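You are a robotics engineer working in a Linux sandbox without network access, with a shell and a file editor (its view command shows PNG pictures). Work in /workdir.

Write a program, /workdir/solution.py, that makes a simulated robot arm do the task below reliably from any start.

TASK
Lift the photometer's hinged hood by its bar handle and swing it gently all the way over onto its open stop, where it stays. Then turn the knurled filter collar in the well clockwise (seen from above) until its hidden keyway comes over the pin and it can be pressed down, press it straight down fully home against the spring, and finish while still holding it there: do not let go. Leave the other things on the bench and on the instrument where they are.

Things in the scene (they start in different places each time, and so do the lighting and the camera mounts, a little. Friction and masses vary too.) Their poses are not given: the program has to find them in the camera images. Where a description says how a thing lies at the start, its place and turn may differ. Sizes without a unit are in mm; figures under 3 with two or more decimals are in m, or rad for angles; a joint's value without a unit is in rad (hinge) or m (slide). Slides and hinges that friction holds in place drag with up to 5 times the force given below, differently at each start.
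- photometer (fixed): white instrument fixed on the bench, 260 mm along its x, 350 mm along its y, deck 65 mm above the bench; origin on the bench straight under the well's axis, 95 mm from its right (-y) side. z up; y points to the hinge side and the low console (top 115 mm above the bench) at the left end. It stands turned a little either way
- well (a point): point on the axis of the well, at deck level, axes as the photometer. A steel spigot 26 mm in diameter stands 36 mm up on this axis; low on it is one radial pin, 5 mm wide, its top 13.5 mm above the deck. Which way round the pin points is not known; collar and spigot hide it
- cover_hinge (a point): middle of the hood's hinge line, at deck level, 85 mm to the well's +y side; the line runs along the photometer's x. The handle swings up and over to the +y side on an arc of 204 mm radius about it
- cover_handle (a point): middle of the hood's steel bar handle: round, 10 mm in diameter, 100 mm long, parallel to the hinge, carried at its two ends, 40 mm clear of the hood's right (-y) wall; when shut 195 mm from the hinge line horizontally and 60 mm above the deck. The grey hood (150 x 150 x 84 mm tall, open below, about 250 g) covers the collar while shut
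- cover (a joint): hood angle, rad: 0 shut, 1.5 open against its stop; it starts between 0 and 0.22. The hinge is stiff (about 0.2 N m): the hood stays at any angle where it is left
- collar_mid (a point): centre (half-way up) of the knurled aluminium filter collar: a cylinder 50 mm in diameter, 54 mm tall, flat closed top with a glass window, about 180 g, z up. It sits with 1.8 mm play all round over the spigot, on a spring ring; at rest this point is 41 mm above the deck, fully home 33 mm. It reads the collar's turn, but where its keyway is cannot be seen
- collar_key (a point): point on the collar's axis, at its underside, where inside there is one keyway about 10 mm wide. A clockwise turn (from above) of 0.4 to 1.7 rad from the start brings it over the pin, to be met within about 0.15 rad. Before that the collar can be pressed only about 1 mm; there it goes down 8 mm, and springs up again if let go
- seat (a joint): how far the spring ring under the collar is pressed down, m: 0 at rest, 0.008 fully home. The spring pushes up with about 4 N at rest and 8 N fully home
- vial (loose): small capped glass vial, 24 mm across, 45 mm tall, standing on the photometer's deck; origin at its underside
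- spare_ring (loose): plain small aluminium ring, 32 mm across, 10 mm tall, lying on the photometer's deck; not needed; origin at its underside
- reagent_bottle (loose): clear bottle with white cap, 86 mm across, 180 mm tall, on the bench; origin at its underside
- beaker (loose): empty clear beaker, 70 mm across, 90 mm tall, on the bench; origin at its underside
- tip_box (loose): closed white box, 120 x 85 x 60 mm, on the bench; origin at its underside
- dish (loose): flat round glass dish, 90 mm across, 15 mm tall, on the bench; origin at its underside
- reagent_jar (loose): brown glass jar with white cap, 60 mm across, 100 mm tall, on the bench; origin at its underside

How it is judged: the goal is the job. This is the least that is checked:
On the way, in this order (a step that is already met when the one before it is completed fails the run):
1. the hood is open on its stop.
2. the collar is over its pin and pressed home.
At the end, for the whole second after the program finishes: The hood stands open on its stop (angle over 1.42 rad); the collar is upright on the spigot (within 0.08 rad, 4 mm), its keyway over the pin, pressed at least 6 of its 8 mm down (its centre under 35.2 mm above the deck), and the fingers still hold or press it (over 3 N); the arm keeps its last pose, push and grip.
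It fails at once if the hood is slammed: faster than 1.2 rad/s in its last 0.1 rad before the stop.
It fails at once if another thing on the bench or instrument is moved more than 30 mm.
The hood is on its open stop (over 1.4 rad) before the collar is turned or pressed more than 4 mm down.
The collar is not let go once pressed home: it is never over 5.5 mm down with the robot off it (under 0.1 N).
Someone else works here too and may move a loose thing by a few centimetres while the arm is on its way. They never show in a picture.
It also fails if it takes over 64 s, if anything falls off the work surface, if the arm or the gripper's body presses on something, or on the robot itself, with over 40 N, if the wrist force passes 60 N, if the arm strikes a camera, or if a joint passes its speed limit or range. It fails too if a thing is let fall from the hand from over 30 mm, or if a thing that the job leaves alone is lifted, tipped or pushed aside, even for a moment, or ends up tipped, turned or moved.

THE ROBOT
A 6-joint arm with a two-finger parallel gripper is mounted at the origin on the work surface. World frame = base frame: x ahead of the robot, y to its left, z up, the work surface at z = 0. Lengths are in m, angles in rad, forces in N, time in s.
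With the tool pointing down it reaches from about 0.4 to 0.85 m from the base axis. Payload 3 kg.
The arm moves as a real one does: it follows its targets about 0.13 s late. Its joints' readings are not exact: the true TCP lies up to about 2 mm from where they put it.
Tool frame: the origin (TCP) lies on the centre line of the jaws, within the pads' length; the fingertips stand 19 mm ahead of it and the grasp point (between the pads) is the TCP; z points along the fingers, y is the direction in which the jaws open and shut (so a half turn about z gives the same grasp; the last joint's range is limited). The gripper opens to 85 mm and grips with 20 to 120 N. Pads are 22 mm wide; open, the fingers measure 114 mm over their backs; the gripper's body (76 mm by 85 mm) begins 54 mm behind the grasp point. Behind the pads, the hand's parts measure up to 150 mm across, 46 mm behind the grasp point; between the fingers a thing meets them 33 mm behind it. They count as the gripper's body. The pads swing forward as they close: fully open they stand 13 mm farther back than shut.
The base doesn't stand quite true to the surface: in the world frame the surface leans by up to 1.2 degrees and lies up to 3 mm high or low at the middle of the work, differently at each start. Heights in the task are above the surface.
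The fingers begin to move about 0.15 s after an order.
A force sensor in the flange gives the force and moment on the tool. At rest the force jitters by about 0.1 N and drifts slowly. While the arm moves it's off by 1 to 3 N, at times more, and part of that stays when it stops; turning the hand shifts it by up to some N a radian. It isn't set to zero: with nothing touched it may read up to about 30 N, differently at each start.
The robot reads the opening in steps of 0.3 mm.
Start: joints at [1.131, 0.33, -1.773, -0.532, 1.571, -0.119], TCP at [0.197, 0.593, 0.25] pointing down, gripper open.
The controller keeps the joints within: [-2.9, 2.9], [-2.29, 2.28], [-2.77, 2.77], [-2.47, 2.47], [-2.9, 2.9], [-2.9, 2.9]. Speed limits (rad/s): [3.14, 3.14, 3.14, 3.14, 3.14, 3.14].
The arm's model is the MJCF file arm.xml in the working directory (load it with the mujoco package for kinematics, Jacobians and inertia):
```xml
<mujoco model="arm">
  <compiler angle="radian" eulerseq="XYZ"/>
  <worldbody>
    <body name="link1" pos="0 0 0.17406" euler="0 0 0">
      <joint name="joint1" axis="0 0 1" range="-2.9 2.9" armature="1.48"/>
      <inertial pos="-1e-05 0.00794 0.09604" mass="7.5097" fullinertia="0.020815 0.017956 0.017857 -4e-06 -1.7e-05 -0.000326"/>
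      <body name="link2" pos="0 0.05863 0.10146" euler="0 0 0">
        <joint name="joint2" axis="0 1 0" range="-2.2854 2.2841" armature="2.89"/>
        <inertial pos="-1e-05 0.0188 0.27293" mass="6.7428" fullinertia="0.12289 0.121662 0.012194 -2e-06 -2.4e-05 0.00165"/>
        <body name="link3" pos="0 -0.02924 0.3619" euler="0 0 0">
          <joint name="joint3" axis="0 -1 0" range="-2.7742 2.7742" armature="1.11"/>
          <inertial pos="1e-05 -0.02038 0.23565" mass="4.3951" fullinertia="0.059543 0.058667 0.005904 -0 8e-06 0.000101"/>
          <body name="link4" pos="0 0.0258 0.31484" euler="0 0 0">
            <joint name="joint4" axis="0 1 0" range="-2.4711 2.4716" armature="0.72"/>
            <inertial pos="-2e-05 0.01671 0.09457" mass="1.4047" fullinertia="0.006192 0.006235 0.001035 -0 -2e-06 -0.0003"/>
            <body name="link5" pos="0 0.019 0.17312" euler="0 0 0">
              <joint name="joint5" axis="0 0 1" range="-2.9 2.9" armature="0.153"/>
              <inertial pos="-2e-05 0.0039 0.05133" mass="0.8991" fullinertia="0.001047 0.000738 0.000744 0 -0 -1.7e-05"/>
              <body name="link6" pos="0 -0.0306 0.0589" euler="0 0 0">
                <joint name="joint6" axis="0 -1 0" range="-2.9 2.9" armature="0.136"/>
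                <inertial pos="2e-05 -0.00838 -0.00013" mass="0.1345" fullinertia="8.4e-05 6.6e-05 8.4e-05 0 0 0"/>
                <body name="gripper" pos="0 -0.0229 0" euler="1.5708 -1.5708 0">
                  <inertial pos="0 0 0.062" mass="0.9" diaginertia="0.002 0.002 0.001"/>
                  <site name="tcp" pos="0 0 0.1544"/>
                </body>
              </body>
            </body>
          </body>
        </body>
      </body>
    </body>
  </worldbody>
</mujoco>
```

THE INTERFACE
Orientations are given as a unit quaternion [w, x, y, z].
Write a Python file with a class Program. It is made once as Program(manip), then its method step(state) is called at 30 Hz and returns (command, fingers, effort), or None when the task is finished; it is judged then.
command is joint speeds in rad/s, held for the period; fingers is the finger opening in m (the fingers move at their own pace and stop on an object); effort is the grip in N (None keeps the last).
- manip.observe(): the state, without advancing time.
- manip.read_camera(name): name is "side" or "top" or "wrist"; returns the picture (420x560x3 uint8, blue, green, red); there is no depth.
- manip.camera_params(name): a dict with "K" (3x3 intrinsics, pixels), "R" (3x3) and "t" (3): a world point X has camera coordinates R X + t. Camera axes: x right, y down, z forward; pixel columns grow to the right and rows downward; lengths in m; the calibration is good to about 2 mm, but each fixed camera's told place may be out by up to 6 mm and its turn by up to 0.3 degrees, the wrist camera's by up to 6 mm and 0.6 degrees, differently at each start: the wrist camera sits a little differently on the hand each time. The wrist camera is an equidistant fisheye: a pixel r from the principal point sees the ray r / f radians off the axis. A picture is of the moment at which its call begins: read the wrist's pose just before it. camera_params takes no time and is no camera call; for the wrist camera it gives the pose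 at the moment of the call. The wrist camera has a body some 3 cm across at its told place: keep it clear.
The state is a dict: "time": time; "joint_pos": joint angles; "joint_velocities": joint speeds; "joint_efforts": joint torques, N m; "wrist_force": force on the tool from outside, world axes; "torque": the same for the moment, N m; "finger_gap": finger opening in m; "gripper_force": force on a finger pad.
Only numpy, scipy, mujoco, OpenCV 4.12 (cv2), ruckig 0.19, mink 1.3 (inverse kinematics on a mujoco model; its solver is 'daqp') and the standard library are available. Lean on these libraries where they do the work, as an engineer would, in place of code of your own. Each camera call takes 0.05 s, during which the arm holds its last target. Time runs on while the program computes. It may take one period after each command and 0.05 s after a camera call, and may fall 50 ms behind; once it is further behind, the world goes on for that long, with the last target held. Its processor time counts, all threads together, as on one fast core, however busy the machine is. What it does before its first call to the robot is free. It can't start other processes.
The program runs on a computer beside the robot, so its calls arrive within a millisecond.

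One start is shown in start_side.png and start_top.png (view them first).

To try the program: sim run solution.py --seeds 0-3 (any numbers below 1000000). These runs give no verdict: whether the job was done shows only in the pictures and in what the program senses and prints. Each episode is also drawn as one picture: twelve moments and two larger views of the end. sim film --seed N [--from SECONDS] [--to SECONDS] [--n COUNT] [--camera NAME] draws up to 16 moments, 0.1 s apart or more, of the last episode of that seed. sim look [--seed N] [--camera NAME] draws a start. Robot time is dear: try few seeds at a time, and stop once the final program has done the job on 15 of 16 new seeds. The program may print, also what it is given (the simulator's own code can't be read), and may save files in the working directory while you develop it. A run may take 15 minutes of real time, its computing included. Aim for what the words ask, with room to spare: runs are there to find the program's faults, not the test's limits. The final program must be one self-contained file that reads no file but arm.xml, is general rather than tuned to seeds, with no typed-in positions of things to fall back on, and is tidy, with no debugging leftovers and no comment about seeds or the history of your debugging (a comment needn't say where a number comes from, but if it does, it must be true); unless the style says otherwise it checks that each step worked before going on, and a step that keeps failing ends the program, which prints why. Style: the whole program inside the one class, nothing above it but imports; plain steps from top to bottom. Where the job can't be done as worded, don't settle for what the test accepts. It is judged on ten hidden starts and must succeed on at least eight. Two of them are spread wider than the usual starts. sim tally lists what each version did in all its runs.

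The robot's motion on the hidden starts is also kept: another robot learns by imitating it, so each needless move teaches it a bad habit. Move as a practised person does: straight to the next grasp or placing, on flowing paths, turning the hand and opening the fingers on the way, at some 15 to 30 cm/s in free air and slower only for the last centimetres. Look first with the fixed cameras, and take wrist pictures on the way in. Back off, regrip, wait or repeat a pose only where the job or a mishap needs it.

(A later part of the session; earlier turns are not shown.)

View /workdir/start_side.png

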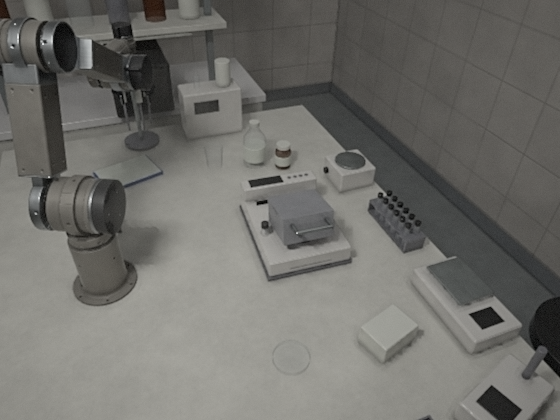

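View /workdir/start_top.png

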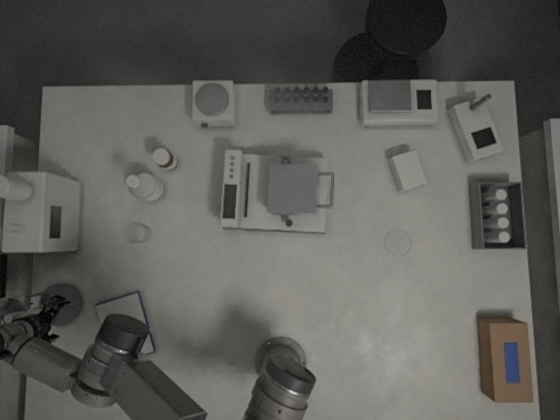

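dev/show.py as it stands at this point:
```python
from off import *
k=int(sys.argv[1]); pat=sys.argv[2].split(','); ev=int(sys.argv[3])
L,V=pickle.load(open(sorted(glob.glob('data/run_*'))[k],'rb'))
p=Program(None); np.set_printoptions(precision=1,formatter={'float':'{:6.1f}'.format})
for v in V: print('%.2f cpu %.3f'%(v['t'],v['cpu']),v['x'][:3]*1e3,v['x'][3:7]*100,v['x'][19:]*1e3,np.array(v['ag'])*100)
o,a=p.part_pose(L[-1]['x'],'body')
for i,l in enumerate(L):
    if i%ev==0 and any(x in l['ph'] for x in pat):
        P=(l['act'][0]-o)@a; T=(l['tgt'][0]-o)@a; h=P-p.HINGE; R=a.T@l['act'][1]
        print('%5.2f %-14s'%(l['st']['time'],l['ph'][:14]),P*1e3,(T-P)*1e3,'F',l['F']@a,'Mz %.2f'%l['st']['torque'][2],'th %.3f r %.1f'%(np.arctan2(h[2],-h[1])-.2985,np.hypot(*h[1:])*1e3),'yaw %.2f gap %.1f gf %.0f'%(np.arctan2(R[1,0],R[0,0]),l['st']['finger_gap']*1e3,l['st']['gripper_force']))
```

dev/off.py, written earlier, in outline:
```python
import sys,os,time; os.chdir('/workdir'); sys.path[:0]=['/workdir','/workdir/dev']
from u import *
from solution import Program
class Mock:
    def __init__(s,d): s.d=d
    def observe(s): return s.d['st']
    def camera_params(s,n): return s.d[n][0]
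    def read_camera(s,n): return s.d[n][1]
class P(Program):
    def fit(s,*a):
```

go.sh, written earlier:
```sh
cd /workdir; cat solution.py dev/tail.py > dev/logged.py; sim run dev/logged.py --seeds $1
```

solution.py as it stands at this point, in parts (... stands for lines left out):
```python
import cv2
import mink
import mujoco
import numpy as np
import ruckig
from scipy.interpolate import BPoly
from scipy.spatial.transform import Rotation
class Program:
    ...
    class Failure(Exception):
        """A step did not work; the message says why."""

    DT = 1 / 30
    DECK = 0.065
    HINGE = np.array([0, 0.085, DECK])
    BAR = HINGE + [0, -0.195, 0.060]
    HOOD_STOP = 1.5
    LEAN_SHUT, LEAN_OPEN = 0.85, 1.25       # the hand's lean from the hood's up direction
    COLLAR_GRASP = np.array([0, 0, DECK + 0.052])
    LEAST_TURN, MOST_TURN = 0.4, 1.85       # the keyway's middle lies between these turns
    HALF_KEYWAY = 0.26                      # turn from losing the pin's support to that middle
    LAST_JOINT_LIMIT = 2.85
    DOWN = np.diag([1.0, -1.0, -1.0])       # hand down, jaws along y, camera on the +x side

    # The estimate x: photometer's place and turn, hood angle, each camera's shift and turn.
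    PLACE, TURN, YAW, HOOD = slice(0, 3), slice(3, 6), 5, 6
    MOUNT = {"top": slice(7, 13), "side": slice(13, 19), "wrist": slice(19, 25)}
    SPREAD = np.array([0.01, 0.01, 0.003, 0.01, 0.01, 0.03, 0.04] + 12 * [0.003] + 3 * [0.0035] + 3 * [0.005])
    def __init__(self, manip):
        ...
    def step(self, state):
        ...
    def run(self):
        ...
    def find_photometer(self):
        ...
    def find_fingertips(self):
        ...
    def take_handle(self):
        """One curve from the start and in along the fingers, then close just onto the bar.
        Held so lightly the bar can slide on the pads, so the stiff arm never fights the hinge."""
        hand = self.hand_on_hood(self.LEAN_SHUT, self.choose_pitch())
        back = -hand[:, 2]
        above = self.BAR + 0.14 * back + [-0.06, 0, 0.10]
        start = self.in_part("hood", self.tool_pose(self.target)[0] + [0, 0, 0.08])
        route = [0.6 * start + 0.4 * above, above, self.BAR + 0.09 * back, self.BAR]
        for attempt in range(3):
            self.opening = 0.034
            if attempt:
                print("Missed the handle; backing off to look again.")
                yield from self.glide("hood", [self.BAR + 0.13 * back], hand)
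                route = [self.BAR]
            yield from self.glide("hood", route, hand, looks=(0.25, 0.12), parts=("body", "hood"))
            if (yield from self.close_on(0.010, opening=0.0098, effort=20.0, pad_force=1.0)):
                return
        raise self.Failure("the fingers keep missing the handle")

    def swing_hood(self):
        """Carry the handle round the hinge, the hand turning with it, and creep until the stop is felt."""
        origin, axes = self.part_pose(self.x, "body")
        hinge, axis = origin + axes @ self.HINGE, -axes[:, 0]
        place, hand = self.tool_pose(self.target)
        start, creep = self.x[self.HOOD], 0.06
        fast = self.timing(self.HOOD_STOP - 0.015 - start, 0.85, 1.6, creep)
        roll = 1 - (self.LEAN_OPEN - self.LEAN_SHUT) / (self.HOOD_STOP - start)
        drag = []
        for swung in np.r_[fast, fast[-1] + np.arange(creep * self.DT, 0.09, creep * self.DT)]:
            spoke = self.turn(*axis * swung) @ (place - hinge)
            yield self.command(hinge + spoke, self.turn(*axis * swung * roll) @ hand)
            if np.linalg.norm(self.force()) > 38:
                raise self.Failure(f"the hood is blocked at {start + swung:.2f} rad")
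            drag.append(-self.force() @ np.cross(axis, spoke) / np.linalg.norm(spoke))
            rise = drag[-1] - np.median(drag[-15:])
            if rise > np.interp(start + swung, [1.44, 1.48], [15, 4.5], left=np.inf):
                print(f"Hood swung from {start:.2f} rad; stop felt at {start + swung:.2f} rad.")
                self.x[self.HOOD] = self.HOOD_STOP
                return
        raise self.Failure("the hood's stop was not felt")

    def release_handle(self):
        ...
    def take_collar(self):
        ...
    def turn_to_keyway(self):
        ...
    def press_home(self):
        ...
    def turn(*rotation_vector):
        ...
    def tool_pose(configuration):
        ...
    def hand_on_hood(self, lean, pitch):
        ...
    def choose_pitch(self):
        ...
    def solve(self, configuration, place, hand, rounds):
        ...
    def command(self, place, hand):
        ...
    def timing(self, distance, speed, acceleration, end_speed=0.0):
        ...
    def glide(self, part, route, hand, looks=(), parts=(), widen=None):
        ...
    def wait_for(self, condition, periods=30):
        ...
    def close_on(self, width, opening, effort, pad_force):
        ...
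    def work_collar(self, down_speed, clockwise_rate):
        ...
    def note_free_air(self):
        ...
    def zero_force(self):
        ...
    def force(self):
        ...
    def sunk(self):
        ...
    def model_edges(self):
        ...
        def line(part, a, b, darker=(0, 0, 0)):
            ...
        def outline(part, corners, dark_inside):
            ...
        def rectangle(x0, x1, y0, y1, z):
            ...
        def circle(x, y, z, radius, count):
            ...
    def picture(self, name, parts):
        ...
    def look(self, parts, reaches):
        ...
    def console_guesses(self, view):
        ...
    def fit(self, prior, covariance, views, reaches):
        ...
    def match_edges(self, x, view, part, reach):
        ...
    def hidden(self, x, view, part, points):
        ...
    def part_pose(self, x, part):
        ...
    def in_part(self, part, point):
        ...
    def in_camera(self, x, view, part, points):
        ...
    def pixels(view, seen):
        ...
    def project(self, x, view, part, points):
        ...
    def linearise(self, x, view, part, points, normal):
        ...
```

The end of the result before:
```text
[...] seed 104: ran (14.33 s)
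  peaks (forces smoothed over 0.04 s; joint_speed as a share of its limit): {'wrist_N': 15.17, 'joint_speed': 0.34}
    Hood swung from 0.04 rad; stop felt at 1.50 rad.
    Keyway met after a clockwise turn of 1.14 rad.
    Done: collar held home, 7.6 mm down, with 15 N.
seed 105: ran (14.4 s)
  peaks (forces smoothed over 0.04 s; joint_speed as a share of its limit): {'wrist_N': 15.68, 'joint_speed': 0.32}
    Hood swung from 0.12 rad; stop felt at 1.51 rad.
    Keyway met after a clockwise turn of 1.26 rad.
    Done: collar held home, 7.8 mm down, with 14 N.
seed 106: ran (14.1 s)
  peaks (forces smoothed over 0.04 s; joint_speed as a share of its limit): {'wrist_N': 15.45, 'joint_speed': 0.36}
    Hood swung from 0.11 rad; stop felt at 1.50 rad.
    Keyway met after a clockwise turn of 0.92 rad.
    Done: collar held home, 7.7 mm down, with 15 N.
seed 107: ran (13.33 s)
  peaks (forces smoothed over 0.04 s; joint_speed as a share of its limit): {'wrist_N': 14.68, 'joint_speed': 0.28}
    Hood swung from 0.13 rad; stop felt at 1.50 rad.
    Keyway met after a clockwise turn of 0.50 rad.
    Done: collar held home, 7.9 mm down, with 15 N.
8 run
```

```bash
cd /workdir; sim run solution.py --seeds 108-115 | grep -v -e drawn -e printed; python - <<'E'
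import cv2,glob,numpy as np,os
ims=[]
for s in range(100,116):
    im=cv2.imread(max(glob.glob(f'pics/film_*_{s}.png'),key=os.path.getmtime))
    a=im[675+110:675+340,600+150:600+450]; b=cv2.resize(im[450+50:450+180,900+90:900+240],(200,230))
    ims.append(np.hstack([a,b]))
cv2.imwrite('/tmp/a.png',np.vstack([np.hstack(ims[i:i+4]) for i in range(0,16,4)]))
E
sim tally | tail -8
```

View /tmp/a.png

```text
seed 108: ran (13.8 s)
  peaks (forces smoothed over 0.04 s; joint_speed as a share of its limit): {'wrist_N': 17.47, 'joint_speed': 0.38}
    Hood swung from 0.06 rad; stop felt at 1.51 rad.
    Keyway met after a clockwise turn of 0.84 rad.
    Done: collar held home, 7.8 mm down, with 15 N.
seed 109: ran (13.5 s)
  peaks (forces smoothed over 0.04 s; joint_speed as a share of its limit): {'wrist_N': 15.33, 'joint_speed': 0.35}
    Hood swung from 0.17 rad; stop felt at 1.50 rad.
    Keyway met after a clockwise turn of 1.02 rad.
    Done: collar held home, 7.7 mm down, with 15 N.
seed 110: ran (13.47 s)
  peaks (forces smoothed over 0.04 s; joint_speed as a share of its limit): {'wrist_N': 16.09, 'joint_speed': 0.35}
    Hood swung from 0.15 rad; stop felt at 1.51 rad.
    Keyway met after a clockwise turn of 0.76 rad.
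    Done: collar held home, 7.7 mm down, with 15 N.
seed 111: ran (14.27 s)
  peaks (forces smoothed over 0.04 s; joint_speed as a share of its limit): {'wrist_N': 15.79, 'joint_speed': 0.37}
    Hood swung from 0.04 rad; stop felt at 1.51 rad.
    Keyway met after a clockwise turn of 0.92 rad.
    Done: collar held home, 7.7 mm down, with 15 N.
seed 112: ran (14.47 s)
  peaks (forces smoothed over 0.04 s; joint_speed as a share of its limit): {'wrist_N': 17.03, 'joint_speed': 0.41}
    Hood swung from 0.08 rad; stop felt at 1.51 rad.
    Keyway met after a clockwise turn of 1.48 rad.
    Done: collar held home, 7.7 mm down, with 15 N.
seed 113: ran (14.87 s)
  peaks (forces smoothed over 0.04 s; joint_speed as a share of its limit): {'wrist_N': 15.93, 'joint_speed': 0.4}
    Hood swung from 0.03 rad; stop felt at 1.51 rad.
    Keyway met after a clockwise turn of 1.30 rad.
    Done: collar held home, 7.7 mm down, with 15 N.
seed 114: ran (6.18 s)
  peaks (forces smoothed over 0.04 s; joint_speed as a share of its limit): {'wrist_N': 40.49, 'joint_speed': 0.32}
    Stopped: the hood is blocked at -0.00 rad.
seed 115: ran (13.87 s)
  peaks (forces smoothed over 0.04 s; joint_speed as a share of its limit): {'wrist_N': 16.7, 'joint_speed': 0.28}
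    Hood swung from 0.03 rad; stop felt at 1.51 rad.
    Keyway met after a clockwise turn of 0.90 rad.
    Done: collar held home, 7.9 mm down, with 14 N.
8 run
version 3, dev/logged.py: 1 runs, on seeds 5; peak wrist force 53 N, highest fall 0 mm, largest shift of a thing to be left alone 0 mm
version 4, dev/probed.py: 2 runs, on seeds 5-6; peak wrist force 33 N, highest fall 0 mm, largest shift of a thing to be left alone 0 mm
version 5, dev/probed.py: 6 runs, on seeds 30-35; peak wrist force 35 N, highest fall 0 mm, largest shift of a thing to be left alone 0 mm
version 6, dev/logged.py: 4 runs, on seeds 40-43; peak wrist force 15 N, highest fall 0 mm, largest shift of a thing to be left alone 0 mm
version 7, dev/logged.py: 4 runs, on seeds 41,44-46; peak wrist force 19 N, highest fall 0 mm, largest shift of a thing to be left alone 0 mm
version 8, dev/probed.py: 3 runs, on seeds 47-49; peak wrist force 20 N, highest fall 0 mm, largest shift of a thing to be left alone 0 mm
version 9, dev/faulty.py: 1 runs, on seeds 50; peak wrist force 14 N, highest fall 0 mm, largest shift of a thing to be left alone 0 mm
version 10, solution.py as it stands: 16 runs, on seeds 100-115; peak wrist force 40 N, highest fall 0 mm, largest shift of a thing to be left alone 0 mm
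```

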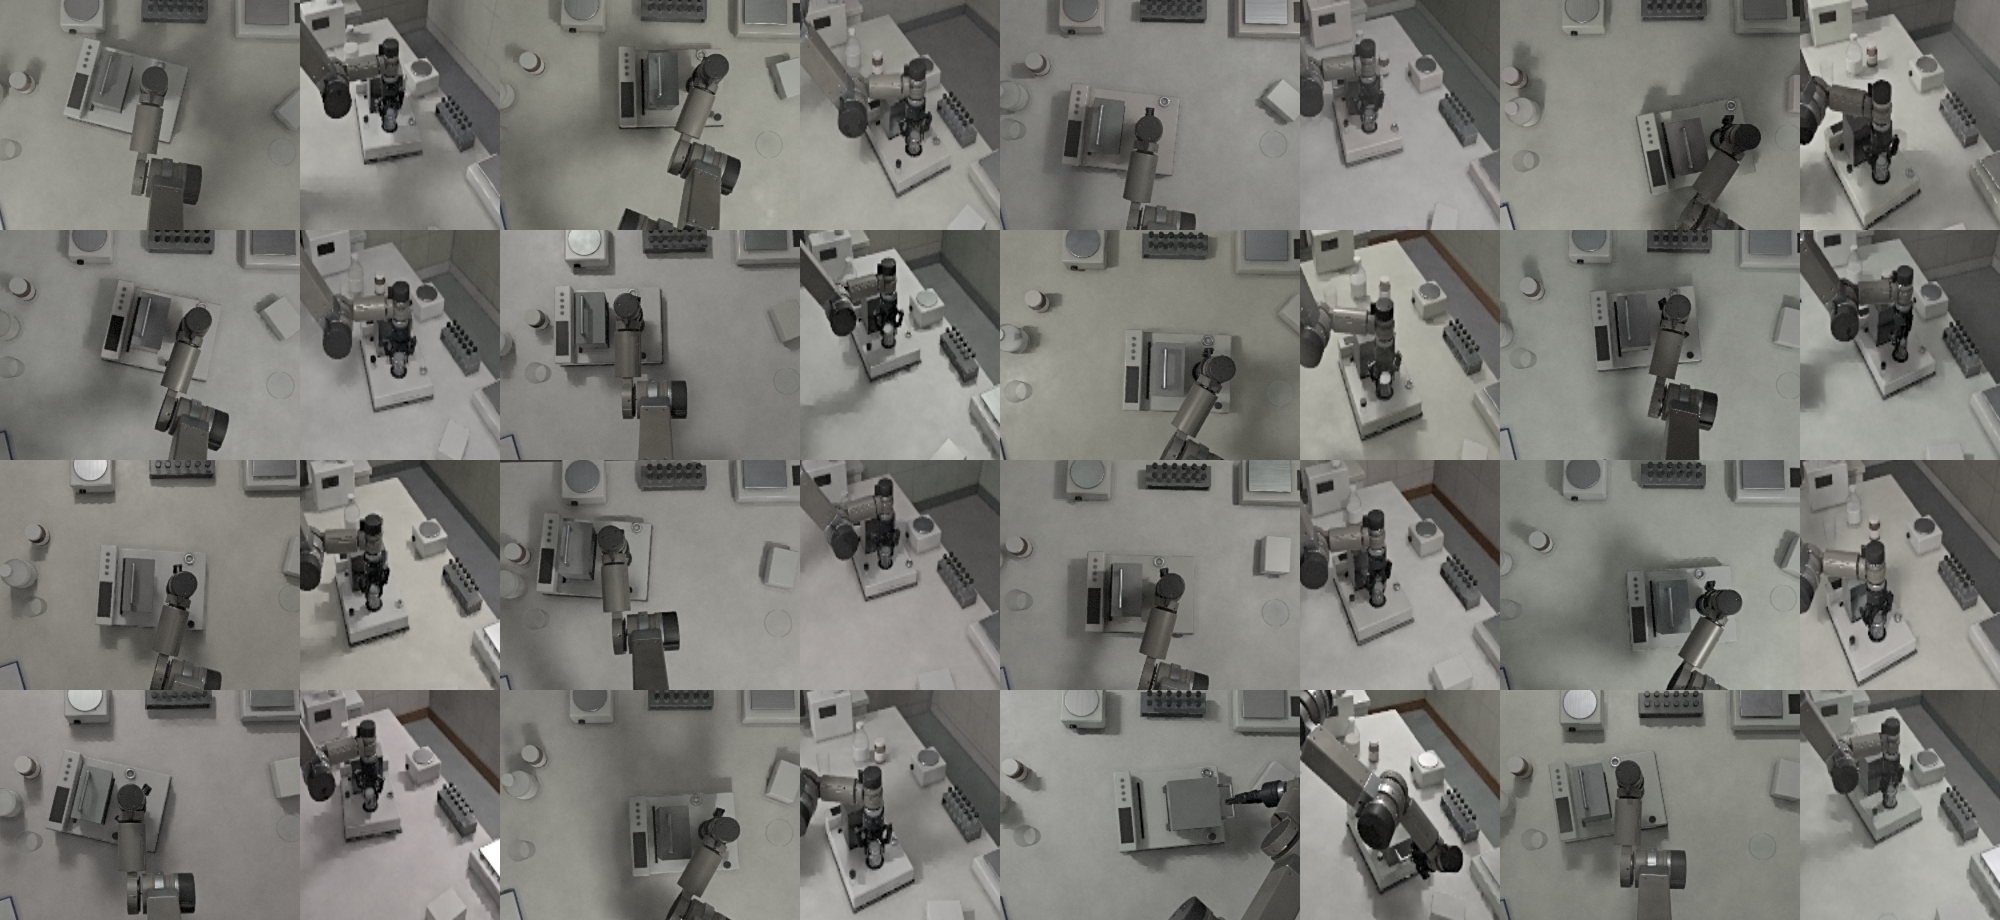

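```bash
cd /workdir; sh dev/go.sh 114 | grep -v drawn; python dev/show.py -1 take_handle,swing 1 > /tmp/o; head -6 /tmp/o; tail -20 /tmp/o; cd dev; python - <<'E'
from off import *
L,V=pickle.load(open(sorted(glob.glob('data/run_*'))[-1],'rb')); p=Program(None)
print(L[-1]['q'])
ims=[draw(p,v['x'],v['views'][0],2,(480,340)) for v in V[4:6]]
cv2.imwrite('/tmp/a.png',np.hstack(ims))
E
```

View /tmp/a.png

```text
seed 114: ran (6.18 s)
  peaks (forces smoothed over 0.04 s; joint_speed as a share of its limit): {'wrist_N': 40.49, 'joint_speed': 0.32}
  printed:
    Stopped: the hood is blocked at -0.00 rad.
    log run_1799219289.4632
1 run
0.00 cpu 0.056 [ 535.2 -147.8    1.3] [  -1.2    0.2   10.4   -0.5] [   0.0    0.0    0.0    0.0    0.0    0.0] [  76.3   75.0   79.7   93.9]
0.00 cpu 0.063 [ 535.5 -147.4    1.1] [  -0.9    0.2   10.4   -0.1] [   0.0    0.0    0.0    0.0    0.0    0.0] [  77.6   70.8   79.7   93.9]
0.00 cpu 0.064 [ 535.8 -146.4    0.4] [  -0.5    0.2   10.4    5.2] [   0.0    0.0    0.0    0.0    0.0    0.0] [  76.3   79.2   82.4   60.6]
0.00 cpu 0.012 [ 535.2 -147.8    1.3] [  -1.2    0.2   10.4   -0.5] [   0.8    2.0    2.6   -0.4    0.0   -1.6] [ 100.0]
3.18 cpu 0.020 [ 537.2 -146.5   -2.0] [  -1.1    0.0   10.3   -0.4] [   0.8    2.6    2.8    3.8    0.4   -1.3] [  84.8   95.0]
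3.67 cpu 0.028 [ 538.0 -147.7   -1.1] [  -1.3   -0.1   10.2   -0.1] [   1.2    2.5    2.8    2.9   -3.1   -0.8] [  82.8  100.0]
 4.22 take_handle/gl [  -5.3 -132.8  151.5] [   5.1   17.8  -22.2] F [  -0.4   -3.0   -3.2] Mz 0.04 th 0.080 r 234.4 yaw -0.00 gap 34.1 gf 0
 4.25 take_handle/gl [  -4.3 -130.1  147.4] [   4.3   16.8  -19.7] F [  -0.4   -2.0   -3.8] Mz 0.02 th 0.067 r 230.3 yaw -0.00 gap 34.1 gf 0
 4.28 take_handle/gl [  -3.7 -127.5  143.7] [   3.6   15.4  -17.2] F [  -2.1   -2.3   -2.8] Mz 0.01 th 0.056 r 226.6 yaw -0.00 gap 34.1 gf 0
 4.32 take_handle/gl [  -3.2 -125.0  140.6] [   3.2   13.9  -14.9] F [  -2.4   -1.3   -1.9] Mz 0.02 th 0.047 r 223.2 yaw -0.00 gap 34.1 gf 0
 4.35 take_handle/gl [  -2.9 -122.8  137.8] [   2.9   12.3  -12.7] F [  -1.7   -1.3   -3.8] Mz 0.01 th 0.039 r 220.2 yaw -0.00 gap 34.1 gf 0
 4.38 take_handle/gl [  -2.6 -120.8  135.5] [   2.6   10.6  -10.5] F [  -1.9   -1.5   -3.3] Mz 0.03 th 0.031 r 217.5 yaw -0.00 gap 34.1 gf 0
 4.42 take_handle/gl [  -2.3 -119.0  133.5] [   2.3    8.9   -8.7] F [  -2.0   -2.4   -3.6] Mz 0.04 th 0.026 r 215.2 yaw -0.00 gap 34.1 gf 0
 4.45 take_handle/gl [  -1.9 -117.4  132.0] [   1.9    7.3   -7.2] F [  -1.6   -2.0   -2.9] Mz 0.02 th 0.021 r 213.2 yaw -0.00 gap 34.1 gf 0
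 4.48 take_handle/gl [  -1.5 -116.1  130.9] [   1.5    6.0   -6.1] F [  -1.1   -2.0   -2.2] Mz 0.05 th 0.018 r 211.6 yaw -0.00 gap 34.1 gf 0
 4.52 take_handle/cl [  -1.2 -115.0  130.1] [   1.2    4.9   -5.3] F [  -0.8   -2.0   -1.7] Mz 0.05 th 0.016 r 210.3 yaw -0.00 gap 34.1 gf 0
 4.55 take_handle/cl [  -0.9 -114.1  129.2] [   0.9    4.0   -4.4] F [  -1.7   -1.8   -2.1] Mz 0.02 th 0.013 r 209.2 yaw -0.00 gap 34.1 gf 0
 4.58 take_handle/cl [  -0.7 -113.3  128.5] [   0.7    3.2   -3.7] F [  -1.6   -1.6   -2.0] Mz 0.03 th 0.011 r 208.2 yaw -0.00 gap 34.1 gf 0
 4.62 take_handle/cl [  -0.6 -112.7  127.8] [   0.6    2.6   -3.1] F [  -1.4   -2.4   -1.8] Mz 0.02 th 0.009 r 207.5 yaw -0.00 gap 34.1 gf 0
 4.65 take_handle/cl [  -0.4 -112.2  127.4] [   0.4    2.2   -2.6] F [  -1.3   -2.1   -2.3] Mz 0.04 th 0.008 r 206.9 yaw -0.00 gap 34.1 gf 0
 4.68 take_handle/cl [  -0.3 -111.9  126.9] [   0.3    1.8   -2.2] F [   0.2    0.0   -0.2] Mz 0.04 th 0.006 r 206.4 yaw -0.00 gap 32.7 gf 0
 4.72 take_handle/cl [  -0.2 -111.5  126.6] [   0.2    1.5   -1.8] F [  -0.3    0.0    0.0] Mz 0.04 th 0.005 r 206.0 yaw -0.00 gap 28.1 gf 0
 4.75 take_handle/cl [  -0.1 -111.3  126.3] [   0.1    1.2   -1.6] F [  -0.7    0.2   -0.3] Mz 0.01 th 0.004 r 205.6 yaw 0.00 gap 23.0 gf 0
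 4.78 take_handle/cl [  -0.0 -111.1  126.1] [   0.0    1.0   -1.4] F [  -0.7    0.1   -0.3] Mz 0.01 th 0.004 r 205.4 yaw 0.00 gap 18.4 gf 0
 4.82 take_handle/cl [   0.0 -110.9  126.0] [  -0.0    0.9   -1.2] F [  -0.7    0.1    0.0] Mz 0.03 th 0.003 r 205.2 yaw 0.00 gap 13.4 gf 0
 4.85 swing_hood     [   0.5 -110.4  126.1] [  -0.5    0.3   -1.3] F [ -18.4   10.8   28.9] Mz 2.57 th 0.005 r 204.7 yaw -0.00 gap 10.4 gf 14
[-0.73  0.7  -1.34  0.22  2.09 -1.03]
```

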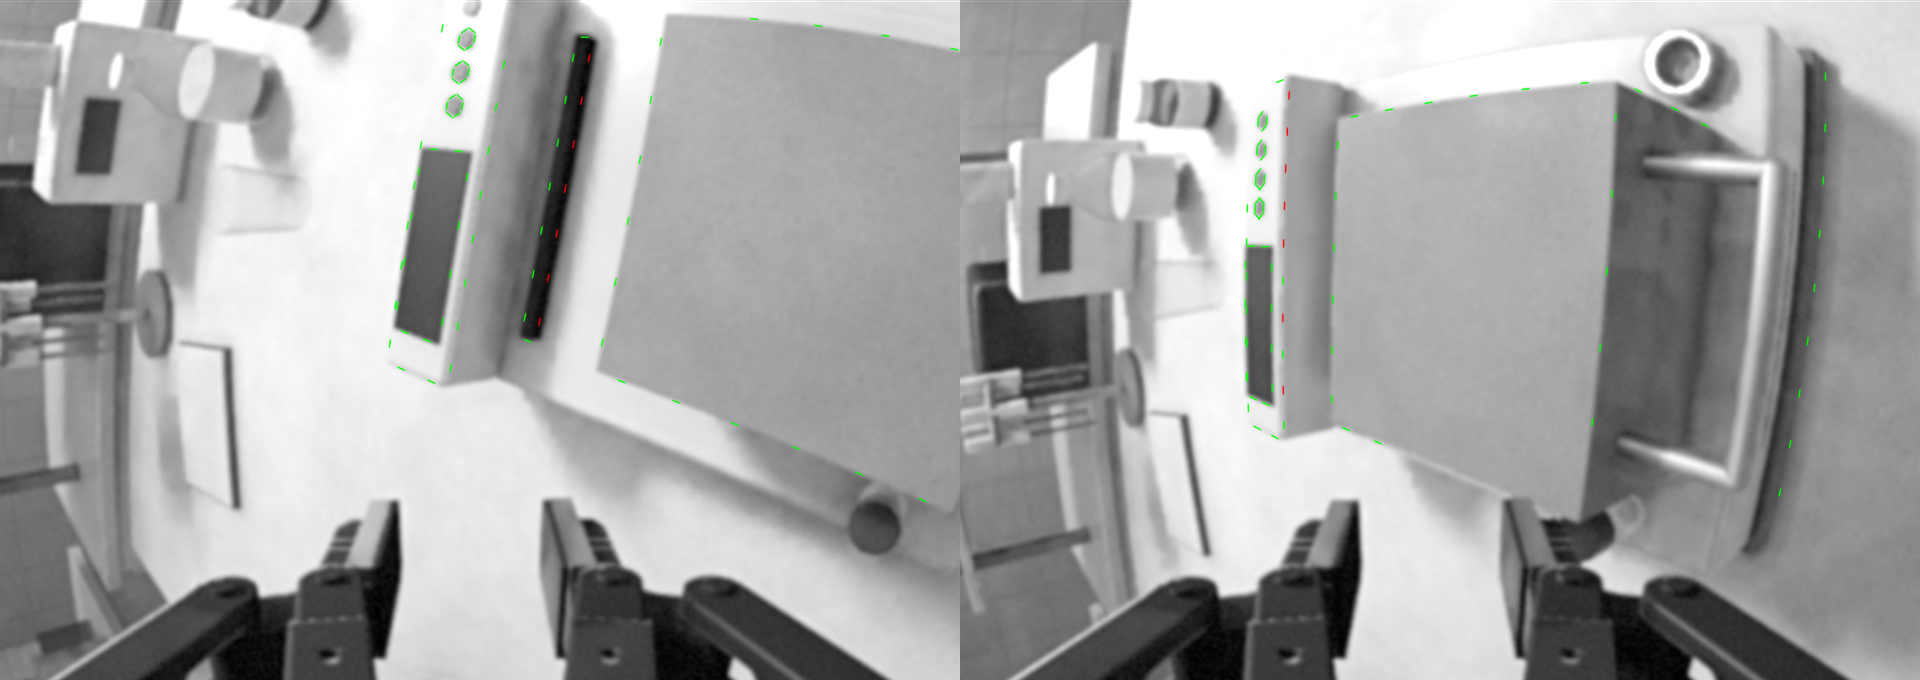

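```bash
cd /workdir; python - <<'E'
s=open('solution.py').read()
def rep(a,b,n=1):
    global s
    assert s.count(a)==n,(a,s.count(a))
    s=s.replace(a,b)
rep('''    HOOD_STOP = 1.5
''','''    HOOD_STOP = 1.5
    GRASP_LIFT = 0.02                       # hood angle by which closing the fingers raises the bar
''')
rep('''        back = -hand[:, 2]
        above = self.BAR + 0.14 * back''','''        # Aimed a little high, so that the lower pad touches first: a shut hood can only give way upward.
        bar = self.HINGE + self.turn(-self.GRASP_LIFT, 0, 0) @ (self.BAR - self.HINGE)
        back = -hand[:, 2]
        above = bar + 0.14 * back''')
rep('above, self.BAR + 0.09 * back, self.BAR]','above, bar + 0.09 * back, bar]')
rep('[self.BAR + 0.13 * back]','[bar + 0.13 * back]')
rep('route = [self.BAR]','route = [bar]')
rep('start, creep = self.x[self.HOOD], 0.06','start, creep = self.x[self.HOOD] + self.GRASP_LIFT, 0.06')
rep('Hood swung from {start:.2f} rad','Hood swung from {self.x[self.HOOD]:.2f} rad')
open('solution.py','w').write(s)
E
sim run solution.py --seeds 114 | grep -v -e drawn -e printed
```

```text
seed 114: ran (13.97 s)
  peaks (forces smoothed over 0.04 s; joint_speed as a share of its limit): {'wrist_N': 15.1, 'joint_speed': 0.32}
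    Hood swung from -0.00 rad; stop felt at 1.51 rad.
    Keyway met after a clockwise turn of 0.68 rad.
    Done: collar held home, 7.8 mm down, with 14 N.
1 run
```

```bash
cd /workdir; sim run solution.py --seeds 200-215 | grep -v -e drawn -e printed | sed 's/(forces smoothed.*limit)//' | paste -sd' ' | sed 's/seed /\nseed /g; s/  */ /g'; python - <<'E'
import cv2,glob,numpy as np,os
ims=[]
for s in range(200,216):
    im=cv2.imread(max(glob.glob(f'pics/film_*_{s}.png'),key=os.path.getmtime))
    a=im[675+110:675+340,600+150:600+450]; b=im[675+130:675+360,200:400]
    ims.append(np.hstack([a,b]))
cv2.imwrite('/tmp/a.png',np.vstack([np.hstack(ims[i:i+4]) for i in range(0,16,4)]))
E
sim tally | tail -2; sed -n 1,135p solution.py; awk 'length>120' solution.py
```

View /tmp/a.png

```text

seed 200: ran (13.47 s) peaks : {'wrist_N': 18.16, 'joint_speed': 0.37} Hood swung from 0.13 rad; stop felt at 1.50 rad. Keyway met after a clockwise turn of 0.96 rad. Done: collar held home, 7.8 mm down, with 15 N. 
seed 201: ran (13.97 s) peaks : {'wrist_N': 16.04, 'joint_speed': 0.32} Hood swung from 0.09 rad; stop felt at 1.50 rad. Keyway met after a clockwise turn of 1.08 rad. Done: collar held home, 7.7 mm down, with 15 N. 
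seed 202: ran (14.57 s) peaks : {'wrist_N': 15.41, 'joint_speed': 0.31} Hood swung from 0.00 rad; stop felt at 1.51 rad. Keyway met after a clockwise turn of 1.04 rad. Done: collar held home, 7.8 mm down, with 15 N. 
seed 203: ran (13.9 s) peaks : {'wrist_N': 14.63, 'joint_speed': 0.3} Hood swung from 0.19 rad; stop felt at 1.50 rad. Keyway met after a clockwise turn of 0.76 rad. Done: collar held home, 7.8 mm down, with 14 N. 
seed 204: ran (13.93 s) peaks : {'wrist_N': 15.95, 'joint_speed': 0.32} Hood swung from 0.04 rad; stop felt at 1.51 rad. Keyway met after a clockwise turn of 0.90 rad. Done: collar held home, 7.7 mm down, with 15 N. 
seed 205: ran (14.73 s) peaks : {'wrist_N': 15.48, 'joint_speed': 0.33} Hood swung from 0.20 rad; stop felt at 1.50 rad. Keyway met after a clockwise turn of 1.42 rad. Done: collar held home, 7.7 mm down, with 15 N. 
seed 206: ran (14.23 s) peaks : {'wrist_N': 14.91, 'joint_speed': 0.32} Hood swung from 0.03 rad; stop felt at 1.51 rad. Keyway met after a clockwise turn of 1.12 rad. Done: collar held home, 7.7 mm down, with 15 N. 
seed 207: ran (14.5 s) peaks : {'wrist_N': 17.49, 'joint_speed': 0.3} Hood swung from 0.01 rad; stop felt at 1.50 rad. Keyway met after a clockwise turn of 1.30 rad. Done: collar held home, 7.9 mm down, with 15 N. 
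seed 208: ran (13.8 s) peaks : {'wrist_N': 15.36, 'joint_speed': 0.33} Hood swung from 0.16 rad; stop felt at 1.51 rad. Keyway met after a clockwise turn of 1.06 rad. Done: collar held home, 7.8 mm down, with 15 N. 
seed 209: ran (14.5 s) peaks : {'wrist_N': 16.74, 'joint_speed': 0.33} Hood swung from 0.16 rad; stop felt at 1.51 rad. Keyway met after a clockwise turn of 1.26 rad. Done: collar held home, 7.6 mm down, with 15 N. 
seed 210: ran (15.17 s) peaks : {'wrist_N': 23.89, 'joint_speed': 0.3} Hood swung from 0.00 rad; stop felt at 1.52 rad. Keyway met after a clockwise turn of 1.44 rad. Done: collar held home, 7.9 mm down, with 15 N. 
seed 211: ran (14.22 s, 0.05 s of it while the program computed) peaks : {'wrist_N': 15.6, 'joint_speed': 0.34} Hood swung from 0.05 rad; stop felt at 1.52 rad. Keyway met after a clockwise turn of 0.70 rad. Done: collar held home, 7.5 mm down, with 15 N. 
seed 212: ran (14.6 s) peaks : {'wrist_N': 17.77, 'joint_speed': 0.44} Hood swung from 0.07 rad; stop felt at 1.51 rad. Keyway met after a clockwise turn of 1.34 rad. Done: collar held home, 7.6 mm down, with 17 N. 
seed 213: ran (14.97 s) peaks : {'wrist_N': 16.02, 'joint_speed': 0.31} Hood swung from 0.01 rad; stop felt at 1.51 rad. Keyway met after a clockwise turn of 1.56 rad. Done: collar held home, 7.8 mm down, with 14 N. 
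seed 214: ran (14.5 s) peaks : {'wrist_N': 16.52, 'joint_speed': 0.33} Hood swung from 0.09 rad; stop felt at 1.50 rad. Keyway met after a clockwise turn of 1.12 rad. Done: collar held home, 7.6 mm down, with 14 N. 
seed 215: ran (14.03 s) peaks : {'wrist_N': 16.19, 'joint_speed': 0.33} Hood swung from 0.12 rad; stop felt at 1.51 rad. Keyway met after a clockwise turn of 0.82 rad. Done: collar held home, 7.7 mm down, with 15 N. 16 run
version 11, dev/logged.py: 1 runs, on seeds 114; peak wrist force 40 N, highest fall 0 mm, largest shift of a thing to be left alone 0 mm
version 12, solution.py as it stands: 17 runs, on seeds 114,200-215; peak wrist force 24 N, highest fall 0 mm, largest shift of a thing to be left alone 0 mm
import cv2
import mink
import mujoco
import numpy as np
import ruckig
from scipy.interpolate import BPoly
from scipy.spatial.transform import Rotation


class Program:
    """Open the photometer's hood, turn the collar onto its pin and hold it pressed home.

    run() lists the steps; those that move are generators yielding one command per period.
    Fixed points are in the photometer's frame (the hood's: with the hood shut), in m.
    """

    class Failure(Exception):
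        """A step did not work; the message says why."""

    DT = 1 / 30
    DECK = 0.065
    HINGE = np.array([0, 0.085, DECK])
    BAR = HINGE + [0, -0.195, 0.060]
    HOOD_STOP = 1.5
    GRASP_LIFT = 0.02                       # hood angle by which closing the fingers raises the bar
    LEAN_SHUT, LEAN_OPEN = 0.85, 1.25       # the hand's lean from the hood's up direction
    COLLAR_GRASP = np.array([0, 0, DECK + 0.052])
    LEAST_TURN, MOST_TURN = 0.4, 1.85       # the keyway's middle lies between these turns
    HALF_KEYWAY = 0.26                      # turn from losing the pin's support to that middle
    LAST_JOINT_LIMIT = 2.85
    DOWN = np.diag([1.0, -1.0, -1.0])       # hand down, jaws along y, camera on the +x side

    # The estimate x: photometer's place and turn, hood angle, each camera's shift and turn.
    PLACE, TURN, YAW, HOOD = slice(0, 3), slice(3, 6), 5, 6
    MOUNT = {"top": slice(7, 13), "side": slice(13, 19), "wrist": slice(19, 25)}
    SPREAD = np.array([0.01, 0.01, 0.003, 0.01, 0.01, 0.03, 0.04] + 12 * [0.003] + 3 * [0.0035] + 3 * [0.005])

    def __init__(self, manip):
        self.manip = manip
        cv2.setNumThreads(1)
        model = mujoco.MjModel.from_xml_path("arm.xml")
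        self.target = mink.Configuration(model)
        self.sensed = mink.Configuration(model)
        self.ik_task = mink.FrameTask("tcp", "site", position_cost=1.0, orientation_cost=0.3)
        self.ik_limits = [mink.ConfigurationLimit(model, min_distance_from_limits=0.02)]
        self.edges = self.model_edges()
        self.opening, self.effort = 0.085, 20.0
        self.free_air = []
        self.steps = self.run()

    def step(self, state):
        self.state = state
        self.sensed.update(state["joint_pos"])
        try:
            return next(self.steps, None)
        except self.Failure as failure:
            print(f"Stopped: {failure}.")
            return None

    # ------------------------------------------------------------------ the job

    def run(self):
        self.target.update(self.state["joint_pos"])
        self.note_free_air()
        self.zero_force()
        self.find_photometer()
        self.find_fingertips()
        yield from self.take_handle()
        yield from self.swing_hood()
        yield from self.release_handle()
        yield from self.take_collar()
        yield from self.turn_to_keyway()
        yield from self.press_home()
        print(f"Done: collar held home, {1000 * self.sunk():.1f} mm down, with {self.force() @ self.up:.0f} N.")

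    def find_photometer(self):
        """Locate the photometer and its hood with the fixed cameras."""
        for _ in range(3):
            views = [self.picture(name, ("body", "hood")) for name in ("top", "side")]
            for guess in self.console_guesses(views[0])[:6]:
                fits = []
                for hood in (0.03, 0.11, 0.19):
                    x = np.zeros(len(self.SPREAD))
                    x[[0, 1, self.YAW, self.HOOD]] = *guess, hood
                    fits.append(self.fit(x, np.diag(self.SPREAD ** 2), views, (4, 2, 1.5, 1)))
                self.x, self.covariance, agreement = max(fits, key=lambda fit: sum(fit[2]))
                if np.mean(agreement) > 0.62:
                    return
        raise self.Failure("the photometer was not found in the fixed cameras' pictures")

    def find_fingertips(self):
        """Learn how the wrist camera sits on the hand from where it sees the open fingers."""
        if not any(self.look(("fingers",), (12, 8, 4, 2)) for _ in range(3)):
            print("The fingertips were not seen; using the wrist camera's told place.")

    def take_handle(self):
        """One curve from the start and in along the fingers, then close just onto the bar.
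        Held so lightly the bar can slide on the pads, so the stiff arm never fights the hinge."""
        hand = self.hand_on_hood(self.LEAN_SHUT, self.choose_pitch())
        # Aimed a little high, so that the lower pad touches first: a shut hood can only give way upward.
        bar = self.HINGE + self.turn(-self.GRASP_LIFT, 0, 0) @ (self.BAR - self.HINGE)
        back = -hand[:, 2]
        above = bar + 0.14 * back + [-0.06, 0, 0.10]
        start = self.in_part("hood", self.tool_pose(self.target)[0] + [0, 0, 0.08])
        route = [0.6 * start + 0.4 * above, above, bar + 0.09 * back, bar]
        for attempt in range(3):
            self.opening = 0.034
            if attempt:
                print("Missed the handle; backing off to look again.")
                yield from self.glide("hood", [bar + 0.13 * back], hand)
                route = [bar]
            yield from self.glide("hood", route, hand, looks=(0.25, 0.12), parts=("body", "hood"))
            if (yield from self.close_on(0.010, opening=0.0098, effort=20.0, pad_force=1.0)):
                return
        raise self.Failure("the fingers keep missing the handle")

    def swing_hood(self):
        """Carry the handle round the hinge, the hand turning with it, and creep until the stop is felt."""
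        origin, axes = self.part_pose(self.x, "body")
        hinge, axis = origin + axes @ self.HINGE, -axes[:, 0]
        place, hand = self.tool_pose(self.target)
        start, creep = self.x[self.HOOD] + self.GRASP_LIFT, 0.06
        fast = self.timing(self.HOOD_STOP - 0.015 - start, 0.85, 1.6, creep)
        roll = 1 - (self.LEAN_OPEN - self.LEAN_SHUT) / (self.HOOD_STOP - start)
        drag = []
        for swung in np.r_[fast, fast[-1] + np.arange(creep * self.DT, 0.09, creep * self.DT)]:
            spoke = self.turn(*axis * swung) @ (place - hinge)
            yield self.command(hinge + spoke, self.turn(*axis * swung * roll) @ hand)
            if np.linalg.norm(self.force()) > 38:
                raise self.Failure(f"the hood is blocked at {start + swung:.2f} rad")
            drag.append(-self.force() @ np.cross(axis, spoke) / np.linalg.norm(spoke))
            rise = drag[-1] - np.median(drag[-15:])
            if rise > np.interp(start + swung, [1.44, 1.48], [15, 4.5], left=np.inf):
                print(f"Hood swung from {self.x[self.HOOD]:.2f} rad; stop felt at {start + swung:.2f} rad.")
                self.x[self.HOOD] = self.HOOD_STOP
```

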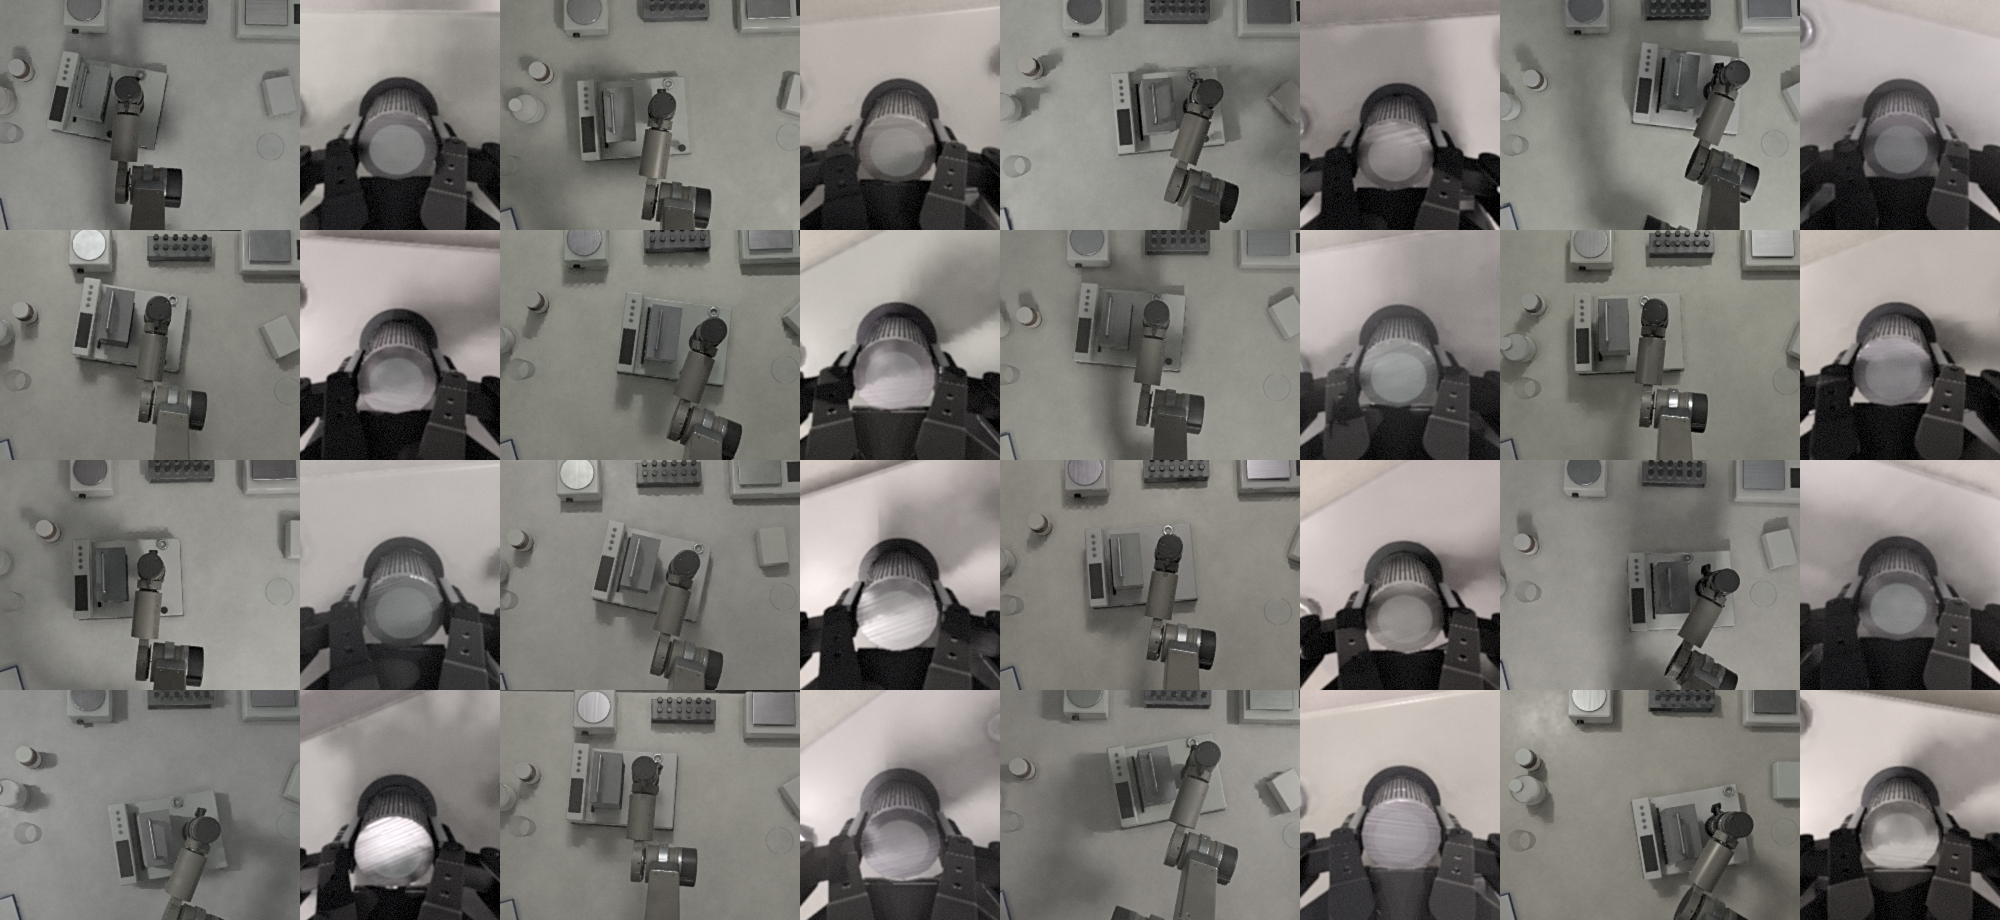

